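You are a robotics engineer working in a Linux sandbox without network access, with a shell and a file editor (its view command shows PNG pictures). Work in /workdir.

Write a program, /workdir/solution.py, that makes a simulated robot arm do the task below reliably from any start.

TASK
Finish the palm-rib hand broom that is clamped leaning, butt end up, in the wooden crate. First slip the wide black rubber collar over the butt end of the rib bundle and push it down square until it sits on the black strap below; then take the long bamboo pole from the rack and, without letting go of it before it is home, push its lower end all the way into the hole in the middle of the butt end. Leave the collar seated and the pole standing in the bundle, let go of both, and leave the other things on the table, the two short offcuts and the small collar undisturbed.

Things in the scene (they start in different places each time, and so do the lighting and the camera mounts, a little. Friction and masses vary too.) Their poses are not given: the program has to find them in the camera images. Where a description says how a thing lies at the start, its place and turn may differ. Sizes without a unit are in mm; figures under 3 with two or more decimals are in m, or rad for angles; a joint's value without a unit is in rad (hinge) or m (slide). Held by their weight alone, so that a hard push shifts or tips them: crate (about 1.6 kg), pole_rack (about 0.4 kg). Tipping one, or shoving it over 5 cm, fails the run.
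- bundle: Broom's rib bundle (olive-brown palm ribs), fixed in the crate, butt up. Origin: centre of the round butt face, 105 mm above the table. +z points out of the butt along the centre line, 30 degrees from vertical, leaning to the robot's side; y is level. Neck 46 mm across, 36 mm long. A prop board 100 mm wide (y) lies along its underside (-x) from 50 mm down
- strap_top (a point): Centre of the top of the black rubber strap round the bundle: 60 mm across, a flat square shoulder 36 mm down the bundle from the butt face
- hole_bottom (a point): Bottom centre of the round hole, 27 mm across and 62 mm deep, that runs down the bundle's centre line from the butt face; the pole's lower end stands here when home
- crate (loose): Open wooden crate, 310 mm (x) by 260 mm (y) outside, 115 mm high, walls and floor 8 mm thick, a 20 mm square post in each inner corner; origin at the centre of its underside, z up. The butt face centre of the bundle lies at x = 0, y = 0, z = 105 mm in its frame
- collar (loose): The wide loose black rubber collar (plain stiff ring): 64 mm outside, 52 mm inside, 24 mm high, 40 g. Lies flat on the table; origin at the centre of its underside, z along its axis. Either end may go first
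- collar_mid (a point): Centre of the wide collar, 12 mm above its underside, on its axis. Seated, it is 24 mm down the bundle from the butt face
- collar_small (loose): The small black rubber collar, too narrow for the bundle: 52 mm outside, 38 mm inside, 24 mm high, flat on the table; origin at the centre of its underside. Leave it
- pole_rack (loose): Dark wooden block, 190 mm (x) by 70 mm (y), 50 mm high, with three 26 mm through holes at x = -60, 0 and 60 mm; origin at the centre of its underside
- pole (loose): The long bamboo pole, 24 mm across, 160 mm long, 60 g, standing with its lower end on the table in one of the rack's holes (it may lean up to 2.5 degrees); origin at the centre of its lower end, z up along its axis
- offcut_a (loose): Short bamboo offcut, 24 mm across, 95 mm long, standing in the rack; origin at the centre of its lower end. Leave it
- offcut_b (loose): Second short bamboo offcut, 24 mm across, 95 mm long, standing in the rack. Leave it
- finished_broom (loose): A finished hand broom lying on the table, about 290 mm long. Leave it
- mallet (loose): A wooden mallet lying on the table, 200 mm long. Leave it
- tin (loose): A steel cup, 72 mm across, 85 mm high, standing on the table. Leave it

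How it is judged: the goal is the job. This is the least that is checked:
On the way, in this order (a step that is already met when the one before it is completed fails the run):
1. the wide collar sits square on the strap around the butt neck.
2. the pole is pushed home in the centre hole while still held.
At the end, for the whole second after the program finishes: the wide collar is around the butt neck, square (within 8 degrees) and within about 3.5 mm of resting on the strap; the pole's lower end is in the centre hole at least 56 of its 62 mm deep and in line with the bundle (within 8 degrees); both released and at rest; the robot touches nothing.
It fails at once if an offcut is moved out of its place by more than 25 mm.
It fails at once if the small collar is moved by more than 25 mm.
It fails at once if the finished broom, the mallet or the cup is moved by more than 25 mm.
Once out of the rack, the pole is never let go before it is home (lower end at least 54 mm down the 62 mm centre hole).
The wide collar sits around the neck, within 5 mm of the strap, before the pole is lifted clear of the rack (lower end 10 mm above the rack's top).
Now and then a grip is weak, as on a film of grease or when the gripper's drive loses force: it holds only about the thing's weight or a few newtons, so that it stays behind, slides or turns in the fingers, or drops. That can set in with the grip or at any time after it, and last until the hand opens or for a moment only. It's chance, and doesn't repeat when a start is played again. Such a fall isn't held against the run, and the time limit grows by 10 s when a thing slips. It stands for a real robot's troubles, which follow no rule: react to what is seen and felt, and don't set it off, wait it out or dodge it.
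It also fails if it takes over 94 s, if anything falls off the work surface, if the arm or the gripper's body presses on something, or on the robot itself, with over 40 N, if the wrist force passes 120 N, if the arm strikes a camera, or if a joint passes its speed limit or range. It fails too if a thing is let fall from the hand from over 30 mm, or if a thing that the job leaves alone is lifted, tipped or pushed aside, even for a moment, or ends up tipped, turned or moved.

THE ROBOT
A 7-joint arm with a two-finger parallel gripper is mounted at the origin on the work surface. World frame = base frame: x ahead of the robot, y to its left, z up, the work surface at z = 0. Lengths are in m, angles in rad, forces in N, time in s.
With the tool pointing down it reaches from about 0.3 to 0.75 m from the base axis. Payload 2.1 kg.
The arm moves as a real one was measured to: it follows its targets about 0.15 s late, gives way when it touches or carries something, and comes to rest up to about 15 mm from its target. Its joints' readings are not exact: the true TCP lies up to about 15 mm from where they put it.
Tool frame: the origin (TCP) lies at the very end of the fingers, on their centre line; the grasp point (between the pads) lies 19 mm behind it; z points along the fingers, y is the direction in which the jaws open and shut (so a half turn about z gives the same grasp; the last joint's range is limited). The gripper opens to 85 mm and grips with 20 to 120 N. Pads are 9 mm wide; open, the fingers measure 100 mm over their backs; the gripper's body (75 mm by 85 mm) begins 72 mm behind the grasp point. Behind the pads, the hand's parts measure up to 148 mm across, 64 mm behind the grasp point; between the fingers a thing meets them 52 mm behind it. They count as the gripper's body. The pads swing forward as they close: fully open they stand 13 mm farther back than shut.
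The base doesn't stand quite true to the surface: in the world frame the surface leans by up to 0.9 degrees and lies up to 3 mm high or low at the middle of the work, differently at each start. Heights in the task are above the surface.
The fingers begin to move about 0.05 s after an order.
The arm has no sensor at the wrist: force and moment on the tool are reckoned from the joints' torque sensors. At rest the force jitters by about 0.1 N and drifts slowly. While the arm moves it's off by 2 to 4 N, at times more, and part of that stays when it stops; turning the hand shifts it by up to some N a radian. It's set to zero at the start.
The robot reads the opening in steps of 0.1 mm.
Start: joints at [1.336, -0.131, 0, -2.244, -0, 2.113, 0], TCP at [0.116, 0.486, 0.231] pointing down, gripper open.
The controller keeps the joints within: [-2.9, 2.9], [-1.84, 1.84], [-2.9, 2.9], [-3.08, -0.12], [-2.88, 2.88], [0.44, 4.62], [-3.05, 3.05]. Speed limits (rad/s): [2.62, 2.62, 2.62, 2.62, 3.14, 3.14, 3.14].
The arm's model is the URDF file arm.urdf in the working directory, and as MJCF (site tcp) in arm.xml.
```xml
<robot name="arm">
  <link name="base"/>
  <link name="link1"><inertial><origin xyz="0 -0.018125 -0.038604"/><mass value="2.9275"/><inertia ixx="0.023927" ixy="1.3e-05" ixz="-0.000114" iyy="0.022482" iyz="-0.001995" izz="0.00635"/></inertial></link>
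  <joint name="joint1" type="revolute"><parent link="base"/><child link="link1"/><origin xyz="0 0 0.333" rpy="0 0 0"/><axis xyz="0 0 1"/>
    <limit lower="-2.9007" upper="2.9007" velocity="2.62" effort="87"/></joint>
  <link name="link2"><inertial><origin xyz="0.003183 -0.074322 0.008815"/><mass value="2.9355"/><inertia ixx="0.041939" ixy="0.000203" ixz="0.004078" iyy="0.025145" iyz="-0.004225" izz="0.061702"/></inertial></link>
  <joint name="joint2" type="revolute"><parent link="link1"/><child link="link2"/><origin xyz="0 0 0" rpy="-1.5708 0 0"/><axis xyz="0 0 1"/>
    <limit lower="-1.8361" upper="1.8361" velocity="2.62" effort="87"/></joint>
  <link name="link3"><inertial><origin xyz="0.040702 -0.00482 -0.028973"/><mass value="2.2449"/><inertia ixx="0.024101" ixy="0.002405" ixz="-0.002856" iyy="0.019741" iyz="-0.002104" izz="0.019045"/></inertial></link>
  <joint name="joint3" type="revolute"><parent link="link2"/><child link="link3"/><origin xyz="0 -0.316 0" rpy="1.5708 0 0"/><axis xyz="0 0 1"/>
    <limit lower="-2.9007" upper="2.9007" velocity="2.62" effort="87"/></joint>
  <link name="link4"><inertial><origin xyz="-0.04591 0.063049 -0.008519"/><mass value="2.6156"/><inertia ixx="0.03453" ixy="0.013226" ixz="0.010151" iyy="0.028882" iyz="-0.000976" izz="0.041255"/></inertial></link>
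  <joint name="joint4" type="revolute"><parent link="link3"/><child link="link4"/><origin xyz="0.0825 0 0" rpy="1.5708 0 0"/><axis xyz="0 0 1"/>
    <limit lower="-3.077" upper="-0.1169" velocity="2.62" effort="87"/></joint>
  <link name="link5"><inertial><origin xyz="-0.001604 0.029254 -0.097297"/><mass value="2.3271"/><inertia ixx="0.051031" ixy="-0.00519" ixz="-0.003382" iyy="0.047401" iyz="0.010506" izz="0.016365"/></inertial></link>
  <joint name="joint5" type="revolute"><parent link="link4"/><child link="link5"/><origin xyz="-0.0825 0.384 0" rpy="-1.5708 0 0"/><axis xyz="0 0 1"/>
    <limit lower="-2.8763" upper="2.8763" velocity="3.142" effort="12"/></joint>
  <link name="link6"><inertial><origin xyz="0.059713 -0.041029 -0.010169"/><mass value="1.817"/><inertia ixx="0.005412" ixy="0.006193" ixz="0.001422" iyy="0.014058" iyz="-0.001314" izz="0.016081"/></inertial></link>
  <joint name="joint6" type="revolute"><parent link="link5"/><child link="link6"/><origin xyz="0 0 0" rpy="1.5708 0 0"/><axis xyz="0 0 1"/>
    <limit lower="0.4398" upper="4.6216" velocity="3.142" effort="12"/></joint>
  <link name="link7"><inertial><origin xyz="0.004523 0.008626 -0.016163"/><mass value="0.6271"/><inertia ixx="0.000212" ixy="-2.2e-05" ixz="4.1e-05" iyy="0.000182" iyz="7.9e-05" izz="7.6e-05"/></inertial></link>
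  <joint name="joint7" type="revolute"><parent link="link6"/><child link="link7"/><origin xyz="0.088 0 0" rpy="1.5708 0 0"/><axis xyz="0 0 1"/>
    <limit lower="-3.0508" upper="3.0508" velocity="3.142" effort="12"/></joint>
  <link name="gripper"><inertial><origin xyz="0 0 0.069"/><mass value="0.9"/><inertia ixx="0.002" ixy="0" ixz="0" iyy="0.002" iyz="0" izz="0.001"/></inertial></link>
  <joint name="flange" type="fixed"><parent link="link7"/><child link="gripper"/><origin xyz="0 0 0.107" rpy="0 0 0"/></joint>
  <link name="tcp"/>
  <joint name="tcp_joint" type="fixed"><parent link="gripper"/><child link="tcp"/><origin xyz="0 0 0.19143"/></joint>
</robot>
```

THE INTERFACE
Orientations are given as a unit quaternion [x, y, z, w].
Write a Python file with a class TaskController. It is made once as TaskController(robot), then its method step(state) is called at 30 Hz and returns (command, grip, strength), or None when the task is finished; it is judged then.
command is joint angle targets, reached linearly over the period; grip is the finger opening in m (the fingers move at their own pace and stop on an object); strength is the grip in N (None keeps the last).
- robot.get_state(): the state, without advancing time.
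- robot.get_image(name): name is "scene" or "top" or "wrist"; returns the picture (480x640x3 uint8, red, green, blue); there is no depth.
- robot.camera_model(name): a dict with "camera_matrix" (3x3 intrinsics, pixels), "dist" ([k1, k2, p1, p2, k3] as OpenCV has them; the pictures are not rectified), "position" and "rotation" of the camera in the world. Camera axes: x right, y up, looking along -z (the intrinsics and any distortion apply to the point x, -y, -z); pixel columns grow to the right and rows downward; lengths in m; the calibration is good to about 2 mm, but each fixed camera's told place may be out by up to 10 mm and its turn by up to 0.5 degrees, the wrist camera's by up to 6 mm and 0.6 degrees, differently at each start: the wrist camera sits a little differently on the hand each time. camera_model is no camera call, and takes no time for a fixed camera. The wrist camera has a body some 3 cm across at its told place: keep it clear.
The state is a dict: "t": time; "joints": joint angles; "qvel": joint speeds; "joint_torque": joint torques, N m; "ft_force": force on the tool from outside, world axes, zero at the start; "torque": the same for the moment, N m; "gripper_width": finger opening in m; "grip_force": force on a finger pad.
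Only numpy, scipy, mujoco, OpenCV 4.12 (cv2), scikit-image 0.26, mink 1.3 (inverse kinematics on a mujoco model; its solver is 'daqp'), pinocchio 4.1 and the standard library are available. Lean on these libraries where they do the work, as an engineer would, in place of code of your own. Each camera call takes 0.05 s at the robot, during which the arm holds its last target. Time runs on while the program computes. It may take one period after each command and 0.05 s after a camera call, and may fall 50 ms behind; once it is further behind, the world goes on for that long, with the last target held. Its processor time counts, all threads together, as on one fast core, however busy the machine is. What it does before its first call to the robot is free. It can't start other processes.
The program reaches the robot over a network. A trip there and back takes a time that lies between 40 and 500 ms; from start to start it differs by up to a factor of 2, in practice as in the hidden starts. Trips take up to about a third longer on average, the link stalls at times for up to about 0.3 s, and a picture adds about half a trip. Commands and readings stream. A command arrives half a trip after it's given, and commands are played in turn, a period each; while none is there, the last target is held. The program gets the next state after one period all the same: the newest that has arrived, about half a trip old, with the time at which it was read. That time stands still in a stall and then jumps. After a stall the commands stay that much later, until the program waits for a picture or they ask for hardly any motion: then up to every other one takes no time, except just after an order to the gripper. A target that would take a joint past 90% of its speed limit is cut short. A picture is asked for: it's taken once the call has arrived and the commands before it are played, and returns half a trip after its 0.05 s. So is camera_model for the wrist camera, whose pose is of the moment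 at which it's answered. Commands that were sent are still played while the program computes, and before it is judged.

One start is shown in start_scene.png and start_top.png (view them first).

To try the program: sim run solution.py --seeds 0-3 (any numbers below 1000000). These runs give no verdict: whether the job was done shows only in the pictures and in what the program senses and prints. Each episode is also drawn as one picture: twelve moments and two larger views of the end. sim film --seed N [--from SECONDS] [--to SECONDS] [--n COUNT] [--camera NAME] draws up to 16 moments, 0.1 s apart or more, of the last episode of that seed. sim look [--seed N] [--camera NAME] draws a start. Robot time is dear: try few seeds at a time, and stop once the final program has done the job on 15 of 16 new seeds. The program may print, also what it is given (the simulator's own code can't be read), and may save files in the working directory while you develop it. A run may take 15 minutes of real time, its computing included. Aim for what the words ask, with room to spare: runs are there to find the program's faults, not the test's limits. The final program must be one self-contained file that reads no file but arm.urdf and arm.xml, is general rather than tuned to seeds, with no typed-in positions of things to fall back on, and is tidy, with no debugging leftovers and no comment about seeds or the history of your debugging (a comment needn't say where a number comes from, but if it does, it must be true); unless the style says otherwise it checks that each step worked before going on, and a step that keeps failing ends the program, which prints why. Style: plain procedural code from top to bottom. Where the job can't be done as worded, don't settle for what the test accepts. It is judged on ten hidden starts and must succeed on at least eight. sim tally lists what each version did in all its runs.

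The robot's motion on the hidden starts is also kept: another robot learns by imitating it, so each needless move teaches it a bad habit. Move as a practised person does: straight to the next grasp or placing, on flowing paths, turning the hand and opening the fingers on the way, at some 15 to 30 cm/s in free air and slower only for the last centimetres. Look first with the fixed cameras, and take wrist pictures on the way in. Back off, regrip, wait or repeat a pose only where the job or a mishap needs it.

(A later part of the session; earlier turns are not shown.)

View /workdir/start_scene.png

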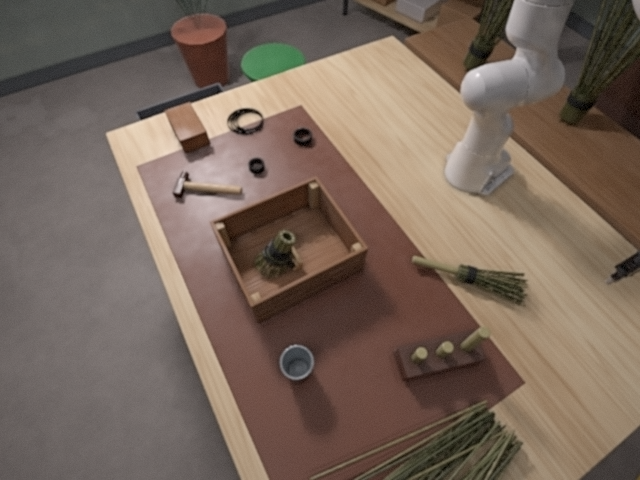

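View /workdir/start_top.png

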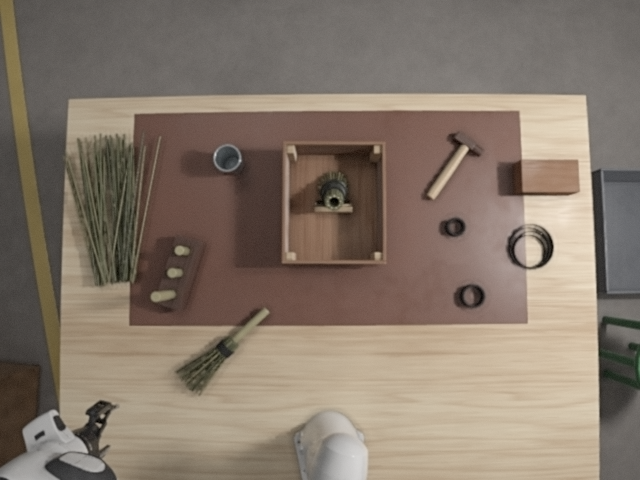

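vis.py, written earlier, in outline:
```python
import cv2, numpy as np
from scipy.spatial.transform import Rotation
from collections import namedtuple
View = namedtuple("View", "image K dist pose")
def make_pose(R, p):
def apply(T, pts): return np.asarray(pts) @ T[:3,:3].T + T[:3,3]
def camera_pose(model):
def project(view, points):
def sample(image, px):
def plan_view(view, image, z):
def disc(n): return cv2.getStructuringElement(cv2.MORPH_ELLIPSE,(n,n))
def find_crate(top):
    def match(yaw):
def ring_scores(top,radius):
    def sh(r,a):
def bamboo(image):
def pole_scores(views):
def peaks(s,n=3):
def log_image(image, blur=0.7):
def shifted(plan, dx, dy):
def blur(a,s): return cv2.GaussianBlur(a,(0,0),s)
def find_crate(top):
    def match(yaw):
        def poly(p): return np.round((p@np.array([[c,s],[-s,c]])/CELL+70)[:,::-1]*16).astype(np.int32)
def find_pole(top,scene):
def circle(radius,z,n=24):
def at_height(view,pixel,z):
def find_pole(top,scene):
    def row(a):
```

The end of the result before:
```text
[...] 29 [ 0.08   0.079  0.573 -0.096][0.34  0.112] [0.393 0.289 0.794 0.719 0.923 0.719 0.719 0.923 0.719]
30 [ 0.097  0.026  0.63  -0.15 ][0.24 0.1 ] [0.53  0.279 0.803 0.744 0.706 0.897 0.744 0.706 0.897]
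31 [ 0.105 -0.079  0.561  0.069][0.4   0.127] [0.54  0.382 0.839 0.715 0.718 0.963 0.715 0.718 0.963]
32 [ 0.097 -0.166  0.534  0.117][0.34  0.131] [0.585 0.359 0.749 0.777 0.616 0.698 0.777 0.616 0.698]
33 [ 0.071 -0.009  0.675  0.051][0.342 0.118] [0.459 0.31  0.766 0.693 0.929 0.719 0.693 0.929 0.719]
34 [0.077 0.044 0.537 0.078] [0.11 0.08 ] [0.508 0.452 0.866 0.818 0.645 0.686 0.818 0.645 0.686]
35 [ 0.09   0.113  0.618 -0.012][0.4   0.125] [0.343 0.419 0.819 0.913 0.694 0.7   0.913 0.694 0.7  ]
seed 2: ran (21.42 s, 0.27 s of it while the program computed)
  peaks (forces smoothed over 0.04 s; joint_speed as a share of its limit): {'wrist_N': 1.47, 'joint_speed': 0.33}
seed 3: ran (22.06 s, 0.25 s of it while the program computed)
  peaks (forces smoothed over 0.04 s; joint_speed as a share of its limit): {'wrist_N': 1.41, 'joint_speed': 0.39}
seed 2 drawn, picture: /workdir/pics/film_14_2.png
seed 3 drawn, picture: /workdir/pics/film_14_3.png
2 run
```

```bash
cd /workdir; python3 -c "import matplotlib; print(matplotlib.__version__)"; cat > t2.py <<'E'
from vis import *
import pickle,glob,mujoco
np.set_printoptions(precision=2,suppress=True,linewidth=220)
m=mujoco.MjModel.from_xml_path('arm.xml');D=mujoco.MjData(m)
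def fk(q):
    D.qpos[:]=q;mujoco.mj_kinematics(m,D);return make_pose(D.site_xmat[0].reshape(3,3),D.site_xpos[0])
rows=[]
for f in sorted(glob.glob('data/probe_*')):
    log,pics=pickle.load(open(f,'rb'))
    rows.append(np.hstack([p[1][...,::-1] for p in pics if p[0]!='far2']))
    print([(p[0],p[2]['t'],p[3]['t'],p[4]) for p in pics])
for i in list(range(0,12))+list(range(12,len(log),5)):
    st,q=log[i]
    print(i,'%.3f'%st['t'],fk(q)[:3,3]*1e3,(fk(st['joints'])-fk(q))[:3,3]*1e3,((st['joints']-q)*1e3).round(1),st['ft_force'].round(1))
cv2.imwrite('m.png',np.vstack(rows))
E
python3 t2.py
```

View /workdir/m.png

```text
[('pole', 3.1333, 3.4417, 72), ('far', 6.7417, 7.0167, 171), ('near', 14.8333, 15.225, 405), ('far2', 17.3167, 17.5667, 468), ('collar', 20.375, 20.6833, 552)]
[('pole', 3.0583, 3.2583, 72), ('far', 6.55, 6.7417, 171), ('near', 14.5417, 14.75, 405), ('far2', 16.7917, 17.1, 468), ('collar', 19.9, 20.075, 552)]
0 0.000 [116.68 485.92 231.23] [-0.4   0.22 -0.06] [ 0.9  0.4  0.   0.3  0.   0.1 -0.2] [0. 0. 0.]
1 0.692 [117.85 485.26 231.42] [-1.57  0.88 -0.25] [ 3.5  1.7  0.   1.2  0.   0.5 -0.7] [ 0.2  0.  -0.1]
2 0.725 [119.77 484.18 231.73] [-3.48  1.96 -0.56] [ 7.7  3.8  0.   2.7  0.   1.1 -1.5] [-0.  -0.2 -0.1]
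3 0.758 [122.4  482.7  232.15] [-6.11  3.44 -0.99] [13.5  6.6  0.   4.6  0.   1.9 -2.7] [ 0.  -0.1  0. ]
4 0.800 [125.71 480.84 232.69] [-9.42  5.3  -1.52] [20.9 10.   0.   7.   0.   3.  -4.1] [-0.  -0.   0.1]
5 0.833 [129.68 478.61 233.32] [-13.4    7.53  -2.16] [29.8 14.   0.   9.7  0.   4.3 -5.7] [ 0.1 -0.3 -0. ]
6 0.867 [134.28 476.02 234.06] [-17.99  10.12  -2.89] [40.1 18.5  0.  12.6  0.   5.9 -7.6] [ 0.1 -0.2  0. ]
7 0.900 [139.47 473.1  234.88] [-23.13  13.02  -3.71] [51.8 23.4  0.  15.7  0.   7.6 -9.6] [-0.4  0.2  0. ]
8 0.933 [145.22 469.87 235.78] [-28.63  16.2   -4.61] [ 64.3  28.6  -0.   18.9   0.    9.6 -11.8] [-0.9 -0.5 -0.4]
9 0.950 [151.51 466.33 236.74] [-34.63  19.67  -5.57] [ 78.2  33.9  -0.   22.1   0.   11.8 -14.1] [-0.9  0.3  0.5]
10 0.992 [158.31 462.51 237.76] [-39.96  23.14  -6.59] [ 91.   39.3  -0.3  25.2   0.   14.1 -16.5] [-0.9 -0.8  0.4]
11 1.025 [165.59 458.41 238.82] [-45.13  26.69  -7.67] [103.9  44.7  -0.7  28.1   0.   16.5 -18.9] [-1.4  0.1  1. ]
12 1.058 [173.31 454.07 239.9 ] [-49.86  30.26  -8.77] [116.5  49.9  -1.5  30.7   0.   19.  -21.4] [-1.5 -0.5  1.1]
17 1.225 [217.57 429.18 244.91] [-66.54  46.32 -13.25] [170.4  65.6  -9.1  35.1   0.1  30.9 -34.2] [-1.4  1.1  1.2]
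22 1.375 [268.53 400.52 247.24] [-80.2   56.71 -11.28] [216.2  47.1 -17.   20.1   0.1  27.6 -48. ] [ 0.3 -0.6 -0.4]
27 1.558 [322.47 370.19 244.6 ] [-81.06  55.74  -1.32] [223.5  -6.5 -23.7 -11.5   0.1   9.4 -64.8] [-0.7 -0.1 -0.4]
32 1.733 [375.66 340.27 236.58] [-80.38  49.95   8.38] [212.6 -65.5 -26.9 -50.8   0.1  -8.  -80.8] [-1.3  1.   0.3]
37 1.883 [424.39 312.87 225.07] [-86.05  42.47  18.37] [ 201.2 -129.1  -27.9  -97.1    0.   -28.1  -95.6] [-1.3 -0.5  0.5]
42 2.058 [464.93 290.07 213.3 ] [-76.91  30.75  22.54] [ 160.2 -152.4  -28.  -119.     0.   -34.  -100.2] [-1.1 -0.8 -0.5]
47 2.233 [493.56 273.97 204.29] [-59.34  20.95  17.25] [ 117.6 -129.9  -28.  -113.5    0.   -19.7  -93. ] [-1.5  0.6 -0.4]
52 2.392 [506.57 266.66 200.13] [-37.56   9.55   9.37] [ 75.9 -86.4 -28.  -83.9   0.   -8.5 -73.9] [ 0.5 -2.  -0.2]
57 2.567 [506.96 266.43 200.  ] [-11.69  -4.09   0.69] [ 31.3 -28.5 -27.7 -33.2   0.   -4.9 -45.6] [-0.6 -1.8 -0.3]
62 2.717 [506.96 266.43 200.  ] [-2.82 -5.96 -2.24] [ 17.1  -4.8 -23.6 -10.1   0.   -4.9 -29.1] [ 0.  -2.5  1.6]
67 2.883 [506.96 266.43 200.  ] [-2.93 -2.18 -1.56] [ 16.6  -2.5 -17.3  -5.7   0.   -4.9 -17.7] [-1.4 -0.9 -1. ]
72 3.058 [506.93 266.17 200.04] [-2.91 -1.54 -1.42] [ 16.5  -1.7 -16.3  -4.2   0.3  -5.6 -15.8] [-1.2 -1.9 -1.1]
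77 3.425 [505.87 257.62 201.2 ] [-1.7   6.73 -2.59] [ 25.5  25.6 -16.3  32.3   8.9 -30.9 -26.3] [-0.2 -2.1 -0.7]
82 3.600 [503.53 238.78 203.75] [ 1.34 24.18 -5.17] [ 44.6  84.1 -16.3 109.5  28.5 -85.  -46.7] [-0.1 -1.5  1.2]
87 3.767 [500.21 212.11 207.38] [  6.75  41.   -10.06] [  61.5  153.   -16.3  193.2   56.8 -144.1  -72. ] [-0.7  0.3  0.5]
92 3.933 [496.23 180.04 211.73] [ 10.77  51.4  -12.88] [  77.1  194.3  -16.3  240.    77.7 -181.6  -93.6] [-0.6 -0.  -0.4]
97 4.092 [491.88 145.04 216.48] [ 12.2   58.17 -12.97] [  95.9  209.9  -16.3  257.1   92.  -204.2 -106.6] [-0.3 -0.7  0.6]
102 4.258 [487.47 109.55 221.3 ] [ 11.84  58.94 -13.14] [ 110.8  203.3  -16.3  244.5   98.5 -207.  -109.2] [-0.2 -1.9 -0.5]
107 4.433 [483.31  76.02 225.85] [ 10.52  56.16 -13.65] [ 121.1  183.6  -16.3  215.5   96.8 -196.3 -101.7] [-1.9  0.4  0.3]
112 4.583 [479.69  46.9  229.81] [  9.92  53.53 -14.26] [ 129.1  166.5  -16.3  192.2   91.2 -188.1  -91.5] [-1.6 -0.5 -0.1]
117 4.733 [476.92  24.63 232.83] [  8.41  45.9  -13.74] [ 122.9  138.   -16.3  158.6   78.4 -168.9  -77.1] [-1.  -0.4  0.3]
122 4.933 [475.31  11.67 234.59] [  4.68  26.44 -11.21] [  83.4   86.7  -16.3   97.8   53.6 -115.9  -56.6] [-2.8 -1.8 -0.4]
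127 5.092 [475.03   9.38 234.9 ] [ 1.9  20.52 -9.21] [ 68.7  60.5 -16.3  69.1  44.8 -90.2 -46.2] [-1.  -0.5 -0.8]
132 5.250 [475.03   9.38 234.9 ] [ 1.64  9.74 -8.07] [ 41.4  44.8 -16.3  45.1  33.2 -56.4 -36.1] [-1.8 -0.9 -0.9]
137 5.433 [475.03   9.38 234.9 ] [ 0.38  0.46 -7.43] [ 18.2  30.8 -16.3  25.2  26.3 -32.1 -34.5] [-2.4 -0.4  0.5]
142 5.592 [475.03   9.38 234.9 ] [ 0.12  1.4  -6.51] [ 18.   26.6 -14.   22.3  25.5 -29.5 -30.3] [-2.5 -0.4 -0.3]
147 5.758 [475.03   9.38 234.9 ] [ 0.15  1.81 -6.42] [ 18.   26.4 -12.9  22.2  25.5 -29.4 -28.9] [-2.  -0.9  0.4]
152 5.925 [475.03   9.38 234.9 ] [ 0.15  1.81 -6.42] [ 18.   26.4 -12.9  22.2  25.5 -29.4 -28.8] [-2.4 -1.   0.6]
157 6.092 [475.03   9.38 234.9 ] [ 0.15  1.81 -6.42] [ 18.   26.4 -12.9  22.2  25.5 -29.4 -28.8] [-2.1 -0.7  0.4]
162 6.258 [475.03   9.38 234.9 ] [ 0.15  1.81 -6.42] [ 18.   26.4 -12.9  22.2  25.5 -29.4 -28.8] [-1.7 -1.   0.5]
167 6.425 [475.03   9.38 234.9 ] [ 0.15  1.81 -6.42] [ 18.   26.4 -12.9  22.2  25.5 -29.4 -28.8] [-1.9 -1.1  0.4]
172 6.783 [474.94   8.87 234.9 ] [ 0.24  2.32 -6.42] [ 19.1  26.9 -12.9  22.7  24.  -29.7 -26.3] [-2.  -1.2  0.4]
177 6.950 [474.7    7.41 234.9 ] [ 0.48  3.78 -6.42] [ 22.5  28.1 -12.9  24.   19.5 -30.5 -19.2] [-1.9 -1.   0.2]
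182 7.125 [474.7    7.41 234.9 ] [ 0.44  3.03 -6.51] [ 20.9  28.1 -12.9  23.8  19.5 -30.4 -19.2] [-2.3 -0.8  0.3]
187 7.275 [474.7    7.41 234.9 ] [ 0.42  2.02 -6.61] [ 18.7  28.1 -12.9  23.4  19.5 -29.7 -19.2] [-3.2 -0.7  0.8]
192 7.450 [474.7    7.41 234.9 ] [ 0.44  2.   -6.6 ] [ 18.6  28.1 -12.9  23.3  19.5 -29.5 -19.2] [-3.2 -0.3  0.3]
197 7.617 [474.45   5.93 234.9 ] [ 0.69  3.48 -6.6 ] [ 22.   29.4 -12.8  24.7  15.  -30.3 -12. ] [-3.2 -0.4  0.3]
202 7.792 [474.2    4.45 234.9 ] [ 0.93  4.93 -6.61] [ 25.3  30.6 -12.9  25.9  10.3 -31.1  -4.7] [-3.2 -0.   0.2]
207 7.950 [474.2    4.45 234.9 ] [ 0.8   3.05 -6.74] [ 21.3  30.1 -12.9  25.1  10.3 -30.4  -4.7] [-2.5 -1.5  0.4]
212 8.117 [474.2    4.45 234.9 ] [ 0.66  1.7  -6.72] [ 18.3  29.2 -12.9  24.   10.3 -29.5  -4.7] [-1.6 -0.3  0.6]
217 8.283 [474.2    4.45 234.9 ] [ 0.63  1.71 -6.64] [ 18.3  28.8 -12.9  23.8  10.3 -29.4  -4.7] [-1.6 -0.5  0.5]
222 8.450 [474.81   8.1  234.9 ] [ 0.01 -1.94 -6.63] [  9.9  25.8 -13.   20.5  21.5 -27.4 -22.5] [-1.6 -0.5  0.4]
227 8.617 [475.03   9.38 234.9 ] [-0.18 -3.14 -6.61] [  7.   24.7 -12.7  19.4  25.5 -26.6 -28.8] [-1.8 -1.2  0.5]
232 8.783 [475.03   9.38 234.9 ] [-0.12 -1.05 -6.5 ] [  7.   24.7  -7.1  19.4  25.4 -26.2 -28.7] [-1.1 -1.8 -1.2]
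237 8.950 [475.03   9.38 234.9 ] [-0.13 -0.25 -6.49] [  7.   24.7  -4.9  19.4  25.2 -26.2 -28.5] [-0.4 -1.7 -0.4]
242 9.117 [475.03   9.38 234.9 ] [-0.13 -0.25 -6.49] [  7.   24.7  -4.9  19.4  25.2 -26.2 -28.5] [-0.5 -1.5  0.1]
247 9.283 [477.4    8.98 236.29] [-2.5   0.15 -7.88] [  7.6  18.9  -4.9  11.1  22.4 -24.  -25. ] [-0.5 -1.9 -0.3]
252 9.458 [477.59   8.95 236.4 ] [-2.57  0.23 -7.87] [  7.7  18.4  -4.9  10.5  22.2 -23.3 -24.8] [-0.7 -2.   0.4]
257 9.617 [477.59   8.95 236.4 ] [-2.15  0.4  -7.47] [  7.7  18.4  -4.9  10.5  22.2 -21.4 -24.8] [-1.9 -2.   0.3]
262 9.783 [477.59   8.95 236.4 ] [-2.08  0.43 -7.41] [  7.7  18.4  -4.9  10.5  22.2 -21.1 -24.8] [-1.7 -1.9  0.5]
267 9.950 [477.21   9.01 236.18] [-1.7   0.37 -7.19] [  7.6  19.3  -4.9  11.8  22.6 -21.4 -25.3] [-1.8 -1.8  0.3]
272 10.117 [472.47   9.81 233.4 ] [ 3.04 -0.43 -4.41] [  6.2  31.   -4.9  28.2  28.3 -25.6 -32.3] [-1.7 -2.   0.3]
277 10.283 [472.47   9.81 233.4 ] [ 2.8  -0.45 -4.73] [  6.2  31.   -4.9  27.6  27.8 -25.6 -32.2] [-1.6 -1.5  0.3]
282 10.442 [472.47   9.81 233.4 ] [ 1.02 -0.55 -6.88] [  6.2  30.4  -4.9  23.2  25.5 -25.6 -30.2] [-0.9 -1.7 -0.4]
287 10.625 [472.47   9.81 233.4 ] [ 0.84 -0.57 -6.7 ] [  6.2  29.2  -4.9  22.5  25.1 -25.6 -29.9] [-1.5 -1.8 -0.5]
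292 10.783 [472.53   9.8  233.29] [ 0.82 -0.55 -6.38] [  6.3  28.2  -4.9  22.4  25.4 -26.1 -30.1] [-1.  -1.4 -0.5]
297 10.950 [473.27   9.67 232.09] [ 0.07 -0.43 -5.18] [  7.5  22.8  -4.9  21.8  27.9 -31.  -31.9] [-1.1 -1.6 -0.5]
302 11.117 [474.75   9.43 229.69] [-1.52 -0.2  -2.94] [  9.9  11.9  -4.9  20.2  32.5 -40.7 -35.2] [-1.1 -1.4 -0.1]
307 11.275 [476.86   9.07 226.25] [-3.89  0.28 -0.02] [ 13.3  -3.9  -4.9  16.4  37.9 -52.3 -38.7] [-1.2 -0.9  0.9]
312 11.450 [479.51   8.63 221.93] [-6.92  1.13  3.34] [ 17.8 -23.8  -4.9   9.5  43.7 -63.4 -42. ] [-2.3 -2.1  0.3]
317 11.625 [482.61   8.11 216.89] [-10.02   2.26   6.64] [ 22.9 -44.2  -4.9   1.4  49.6 -73.2 -44.9] [-1.4 -0.6 -0.2]
322 11.783 [486.05   7.53 211.28] [-11.83   2.52   8.35] [ 25.7 -55.8  -4.9  -4.1  56.2 -78.6 -49.7] [-0.5 -1.7  1.1]
327 11.942 [489.75   6.92 205.27] [-13.23   2.43   8.55] [ 26.9 -62.2  -4.9 -10.   63.4 -78.9 -55.6] [-1.7 -1.7  0.6]
332 12.117 [493.59   6.27 199.  ] [-14.47   2.45   8.06] [ 27.9 -66.3  -4.9 -16.9  69.6 -75.  -60.6] [-2.1 -0.8 -1.3]
337 12.283 [497.5    5.62 192.64] [-15.28   2.34   8.56] [ 29.2 -71.1  -4.9 -21.9  76.6 -73.9 -66.4] [-1.6 -1.4  0.5]
342 12.450 [501.37   4.97 186.34] [-15.32   2.07   8.99] [ 30.5 -72.6  -4.9 -24.3  83.5 -73.1 -72.2] [-2.  -0.8  0.3]
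347 12.625 [505.11   4.35 180.26] [-14.89   1.75   8.41] [ 31.1 -69.8  -4.9 -25.5  88.3 -69.8 -76.3] [-3.2 -1.2  0.7]
352 12.792 [508.61   3.76 174.55] [-14.43   1.45   7.87] [ 31.6 -66.9  -4.9 -26.5  92.9 -66.5 -80.3] [-2.8 -1.1 -0.2]
357 12.950 [511.78   3.23 169.39] [-13.97   1.14   7.41] [ 32.  -64.2  -4.9 -27.4  97.  -63.5 -84. ] [-1.1 -1.1  0.1]
362 13.117 [514.53   2.77 164.91] [-13.11   0.77   6.35] [ 31.2 -58.6  -4.9 -26.9  96.1 -59.  -83.5] [-2.5 -1.8  0.2]
367 13.283 [516.76   2.4  161.29] [-12.04   0.38   4.98] [ 29.5 -51.4  -4.9 -25.1  90.8 -53.9 -79.4] [-2.  -0.4  0.5]
372 13.458 [518.36   2.13 158.67] [-10.61  -0.03   3.11] [ 26.6 -41.5  -4.9 -21.4  78.9 -48.  -69.7] [-2.8 -1.8  0.2]
377 13.617 [519.26   1.98 157.21] [-9.23 -0.38  1.31] [ 23.5 -32.   -4.9 -17.1  65.1 -42.9 -58.2] [-1.1 -0.3 -0.6]
382 13.783 [519.41   1.95 156.96] [-7.57 -0.73 -0.88] [ 19.5 -20.5  -4.9 -11.1  46.  -37.2 -42.2] [-0.7 -1.  -1.1]
387 13.950 [519.41   1.95 156.96] [-6.46 -0.9  -2.15] [ 17.1 -13.3  -4.9  -7.   34.6 -33.9 -32.4] [-1.  -1.2 -0.8]
392 14.117 [519.41   1.95 156.96] [-6.07 -0.92 -2.27] [ 16.8 -11.8  -4.9  -5.8  32.3 -33.4 -30.2] [-1.6 -0.9 -1.2]
397 14.283 [519.41   1.95 156.96] [-6.01 -0.91 -2.21] [ 16.8 -11.8  -4.9  -5.7  32.2 -33.3 -30. ] [-1.1 -0.9 -1. ]
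402 14.450 [519.41   1.95 156.96] [-6.01 -0.91 -2.21] [ 16.8 -11.8  -4.9  -5.7  32.2 -33.3 -30. ] [-1.  -0.8 -1. ]
407 14.817 [518.85   2.05 157.95] [-5.44 -1.   -3.2 ] [ 14.9  -7.1  -4.8  -3.3  23.1 -30.9 -22.5] [-1.1 -0.9 -0.9]
412 14.983 [515.7    2.57 163.48] [-2.3  -1.53 -8.72] [  4.7  19.1  -4.8   9.4 -24.3 -16.6  16.6] [-1.2 -0.8 -0.9]
417 15.158 [510.44   3.45 172.72] [  3.27  -2.43 -17.67] [-11.3  62.7  -4.8  28.3 -93.    9.6  72.5] [-2.2 -0.4 -0.8]
422 15.317 [503.79   4.57 184.4 ] [ 11.33  -4.07 -26.69] [ -29.3  113.3   -4.2   47.9 -147.1   46.2  120.6] [-2.3 -0.  -0.6]
427 15.483 [496.48   5.79 197.23] [ 21.54  -3.76 -28.09] [ -40.1  147.    -1.7   58.6 -147.1   89.6  119.9] [-1.9 -0.6  1. ]
432 15.650 [489.25   7.   209.94] [ 24.41  -2.83 -27.86] [ -39.2  154.3   -0.7   52.6 -125.5  111.2  101.8] [-2.1 -0.7 -1.3]
437 15.825 [482.81   8.08 221.23] [ 22.88  -2.92 -24.23] [-33.1 138.6  -0.2  42.  -97.8 106.1  79.6] [-1.7  0.1 -0.9]
442 15.983 [477.92   8.9  229.83] [ 20.26  -3.13 -20.1 ] [-27.4 118.5  -0.2  33.2 -76.9  93.7  62.9] [-1.4 -0.8  0.2]
447 16.150 [475.28   9.34 234.46] [ 15.84  -2.92 -13.67] [-20.1  87.2  -0.2  24.9 -56.1  69.3  46.7] [-1.1 -1.7 -1.1]
452 16.317 [475.03   9.38 234.9 ] [10.68 -2.47 -6.3 ] [-12.5  51.7  -0.2  18.2 -38.2  39.3  33.1] [-1.4 -0.6 -0.7]
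457 16.475 [475.03   9.38 234.9 ] [ 7.57 -2.28 -2.94] [ -9.   33.   -0.2  13.6 -30.3  24.4  27. ] [-0.3 -0.9 -0.5]
462 16.650 [475.03   9.38 234.9 ] [ 6.46 -2.29 -3.35] [ -8.7  30.2  -0.2  11.  -28.9  22.9  25.8] [-1.2 -1.  -0.6]
467 16.792 [475.03   9.38 234.9 ] [ 6.32 -2.3  -3.54] [ -8.7  30.2  -0.2  10.7 -28.8  22.9  25.7] [-1.1 -1.4 -0.8]
472 17.192 [471.6    2.85 235.88] [ 9.74  4.23 -4.52] [  2.9  42.5   0.   11.7 -70.2  42.5  79.8] [-1.2 -1.5 -0.8]
477 17.400 [462.22 -15.   238.43] [18.89 22.02 -7.3 ] [  39.7   71.9    0.1    9.2 -160.8   98.6  208.9] [-1.7 -1.2 -0.9]
482 17.575 [448.24 -41.62 241.23] [ 29.35  45.52 -11.32] [ 101.5   95.6   -0.    -4.6 -218.4  167.5  328.3] [-1.2 -0.1 -0.6]
487 17.725 [431.01 -74.42 241.67] [ 38.62  60.81 -10.3 ] [ 162.9   84.    -4.6  -31.  -214.7  222.5  385.9] [-2.2 -0.3 -1. ]
492 17.892 [ 411.89 -110.82  236.55] [43.39 66.71 -1.04] [ 206.3   28.7  -11.8  -57.  -161.2  229.4  377.9] [-1.3 -0.2 -1.1]
497 18.067 [ 392.23 -148.25  224.05] [43.12 68.26 13.57] [221.5 -48.  -15.6 -72.4 -95.1 187.3 337.3] [-1.5 -0.3  1.6]
502 18.242 [ 373.38 -184.14  205.3 ] [38.42 65.74 28.66] [ 207.9 -123.6  -17.1  -81.9  -39.2  123.3  282.6] [-0.8  0.   1.1]
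507 18.392 [ 356.69 -215.9   184.18] [33.77 64.82 41.38] [ 190.3 -187.8  -17.3  -95.7   -1.1   72.8  239.6] [-1.6 -1.4  0.1]
512 18.575 [ 343.52 -240.97  165.51] [25.26 52.49 39.8 ] [ 143.3 -191.6  -17.4  -96.7   27.1   40.3  165.2] [-1.5 -0.3 -0.1]
517 18.733 [ 335.22 -256.77  153.29] [19.95 41.02 30.6 ] [ 104.8 -156.1  -17.4  -86.5   48.4   33.5  104.7] [-2.   0.1 -0.7]
522 18.908 [ 333. -261.  150.] [10.54 21.11 12.96] [ 55.3 -79.8 -17.4 -55.5  41.8  32.4  46.1] [-1.6 -0.6 -0.5]
527 18.967 [ 333. -261.  150.] [ 7.63 14.74  7.56] [ 41.6 -55.3 -17.4 -44.3  34.8  32.4  32.6] [-1.7 -0.4 -0.8]
532 19.242 [ 333. -261.  150.] [ 4.21  1.7  -3.43] [ 18.    1.2 -16.9 -14.   17.8  32.3   8.8] [-0.9 -0.6  0.1]
537 19.400 [ 333. -261.  150.] [ 5.34  2.18 -2.72] [ 18.    1.5 -13.7 -11.5  17.1  30.2   8.8] [-0.8 -1.3 -0.1]
542 19.550 [ 333. -261.  150.] [ 5.33  2.29 -2.69] [ 18.    1.5 -13.4 -11.3  16.8  29.7   8.8] [-1.1 -1.  -0.6]
547 19.725 [ 333. -261.  150.] [ 5.3  2.3 -2.7] [ 18.    1.5 -13.4 -11.3  16.7  29.6   8.8] [-1.2 -1.1 -0.5]
Traceback (most recent call last):
  File "<string>", line 1, in <module>
    import matplotlib; print(matplotlib.__version__)
    ^^^^^^^^^^^^^^^^^
ModuleNotFoundError: No module named 'matplotlib'
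```

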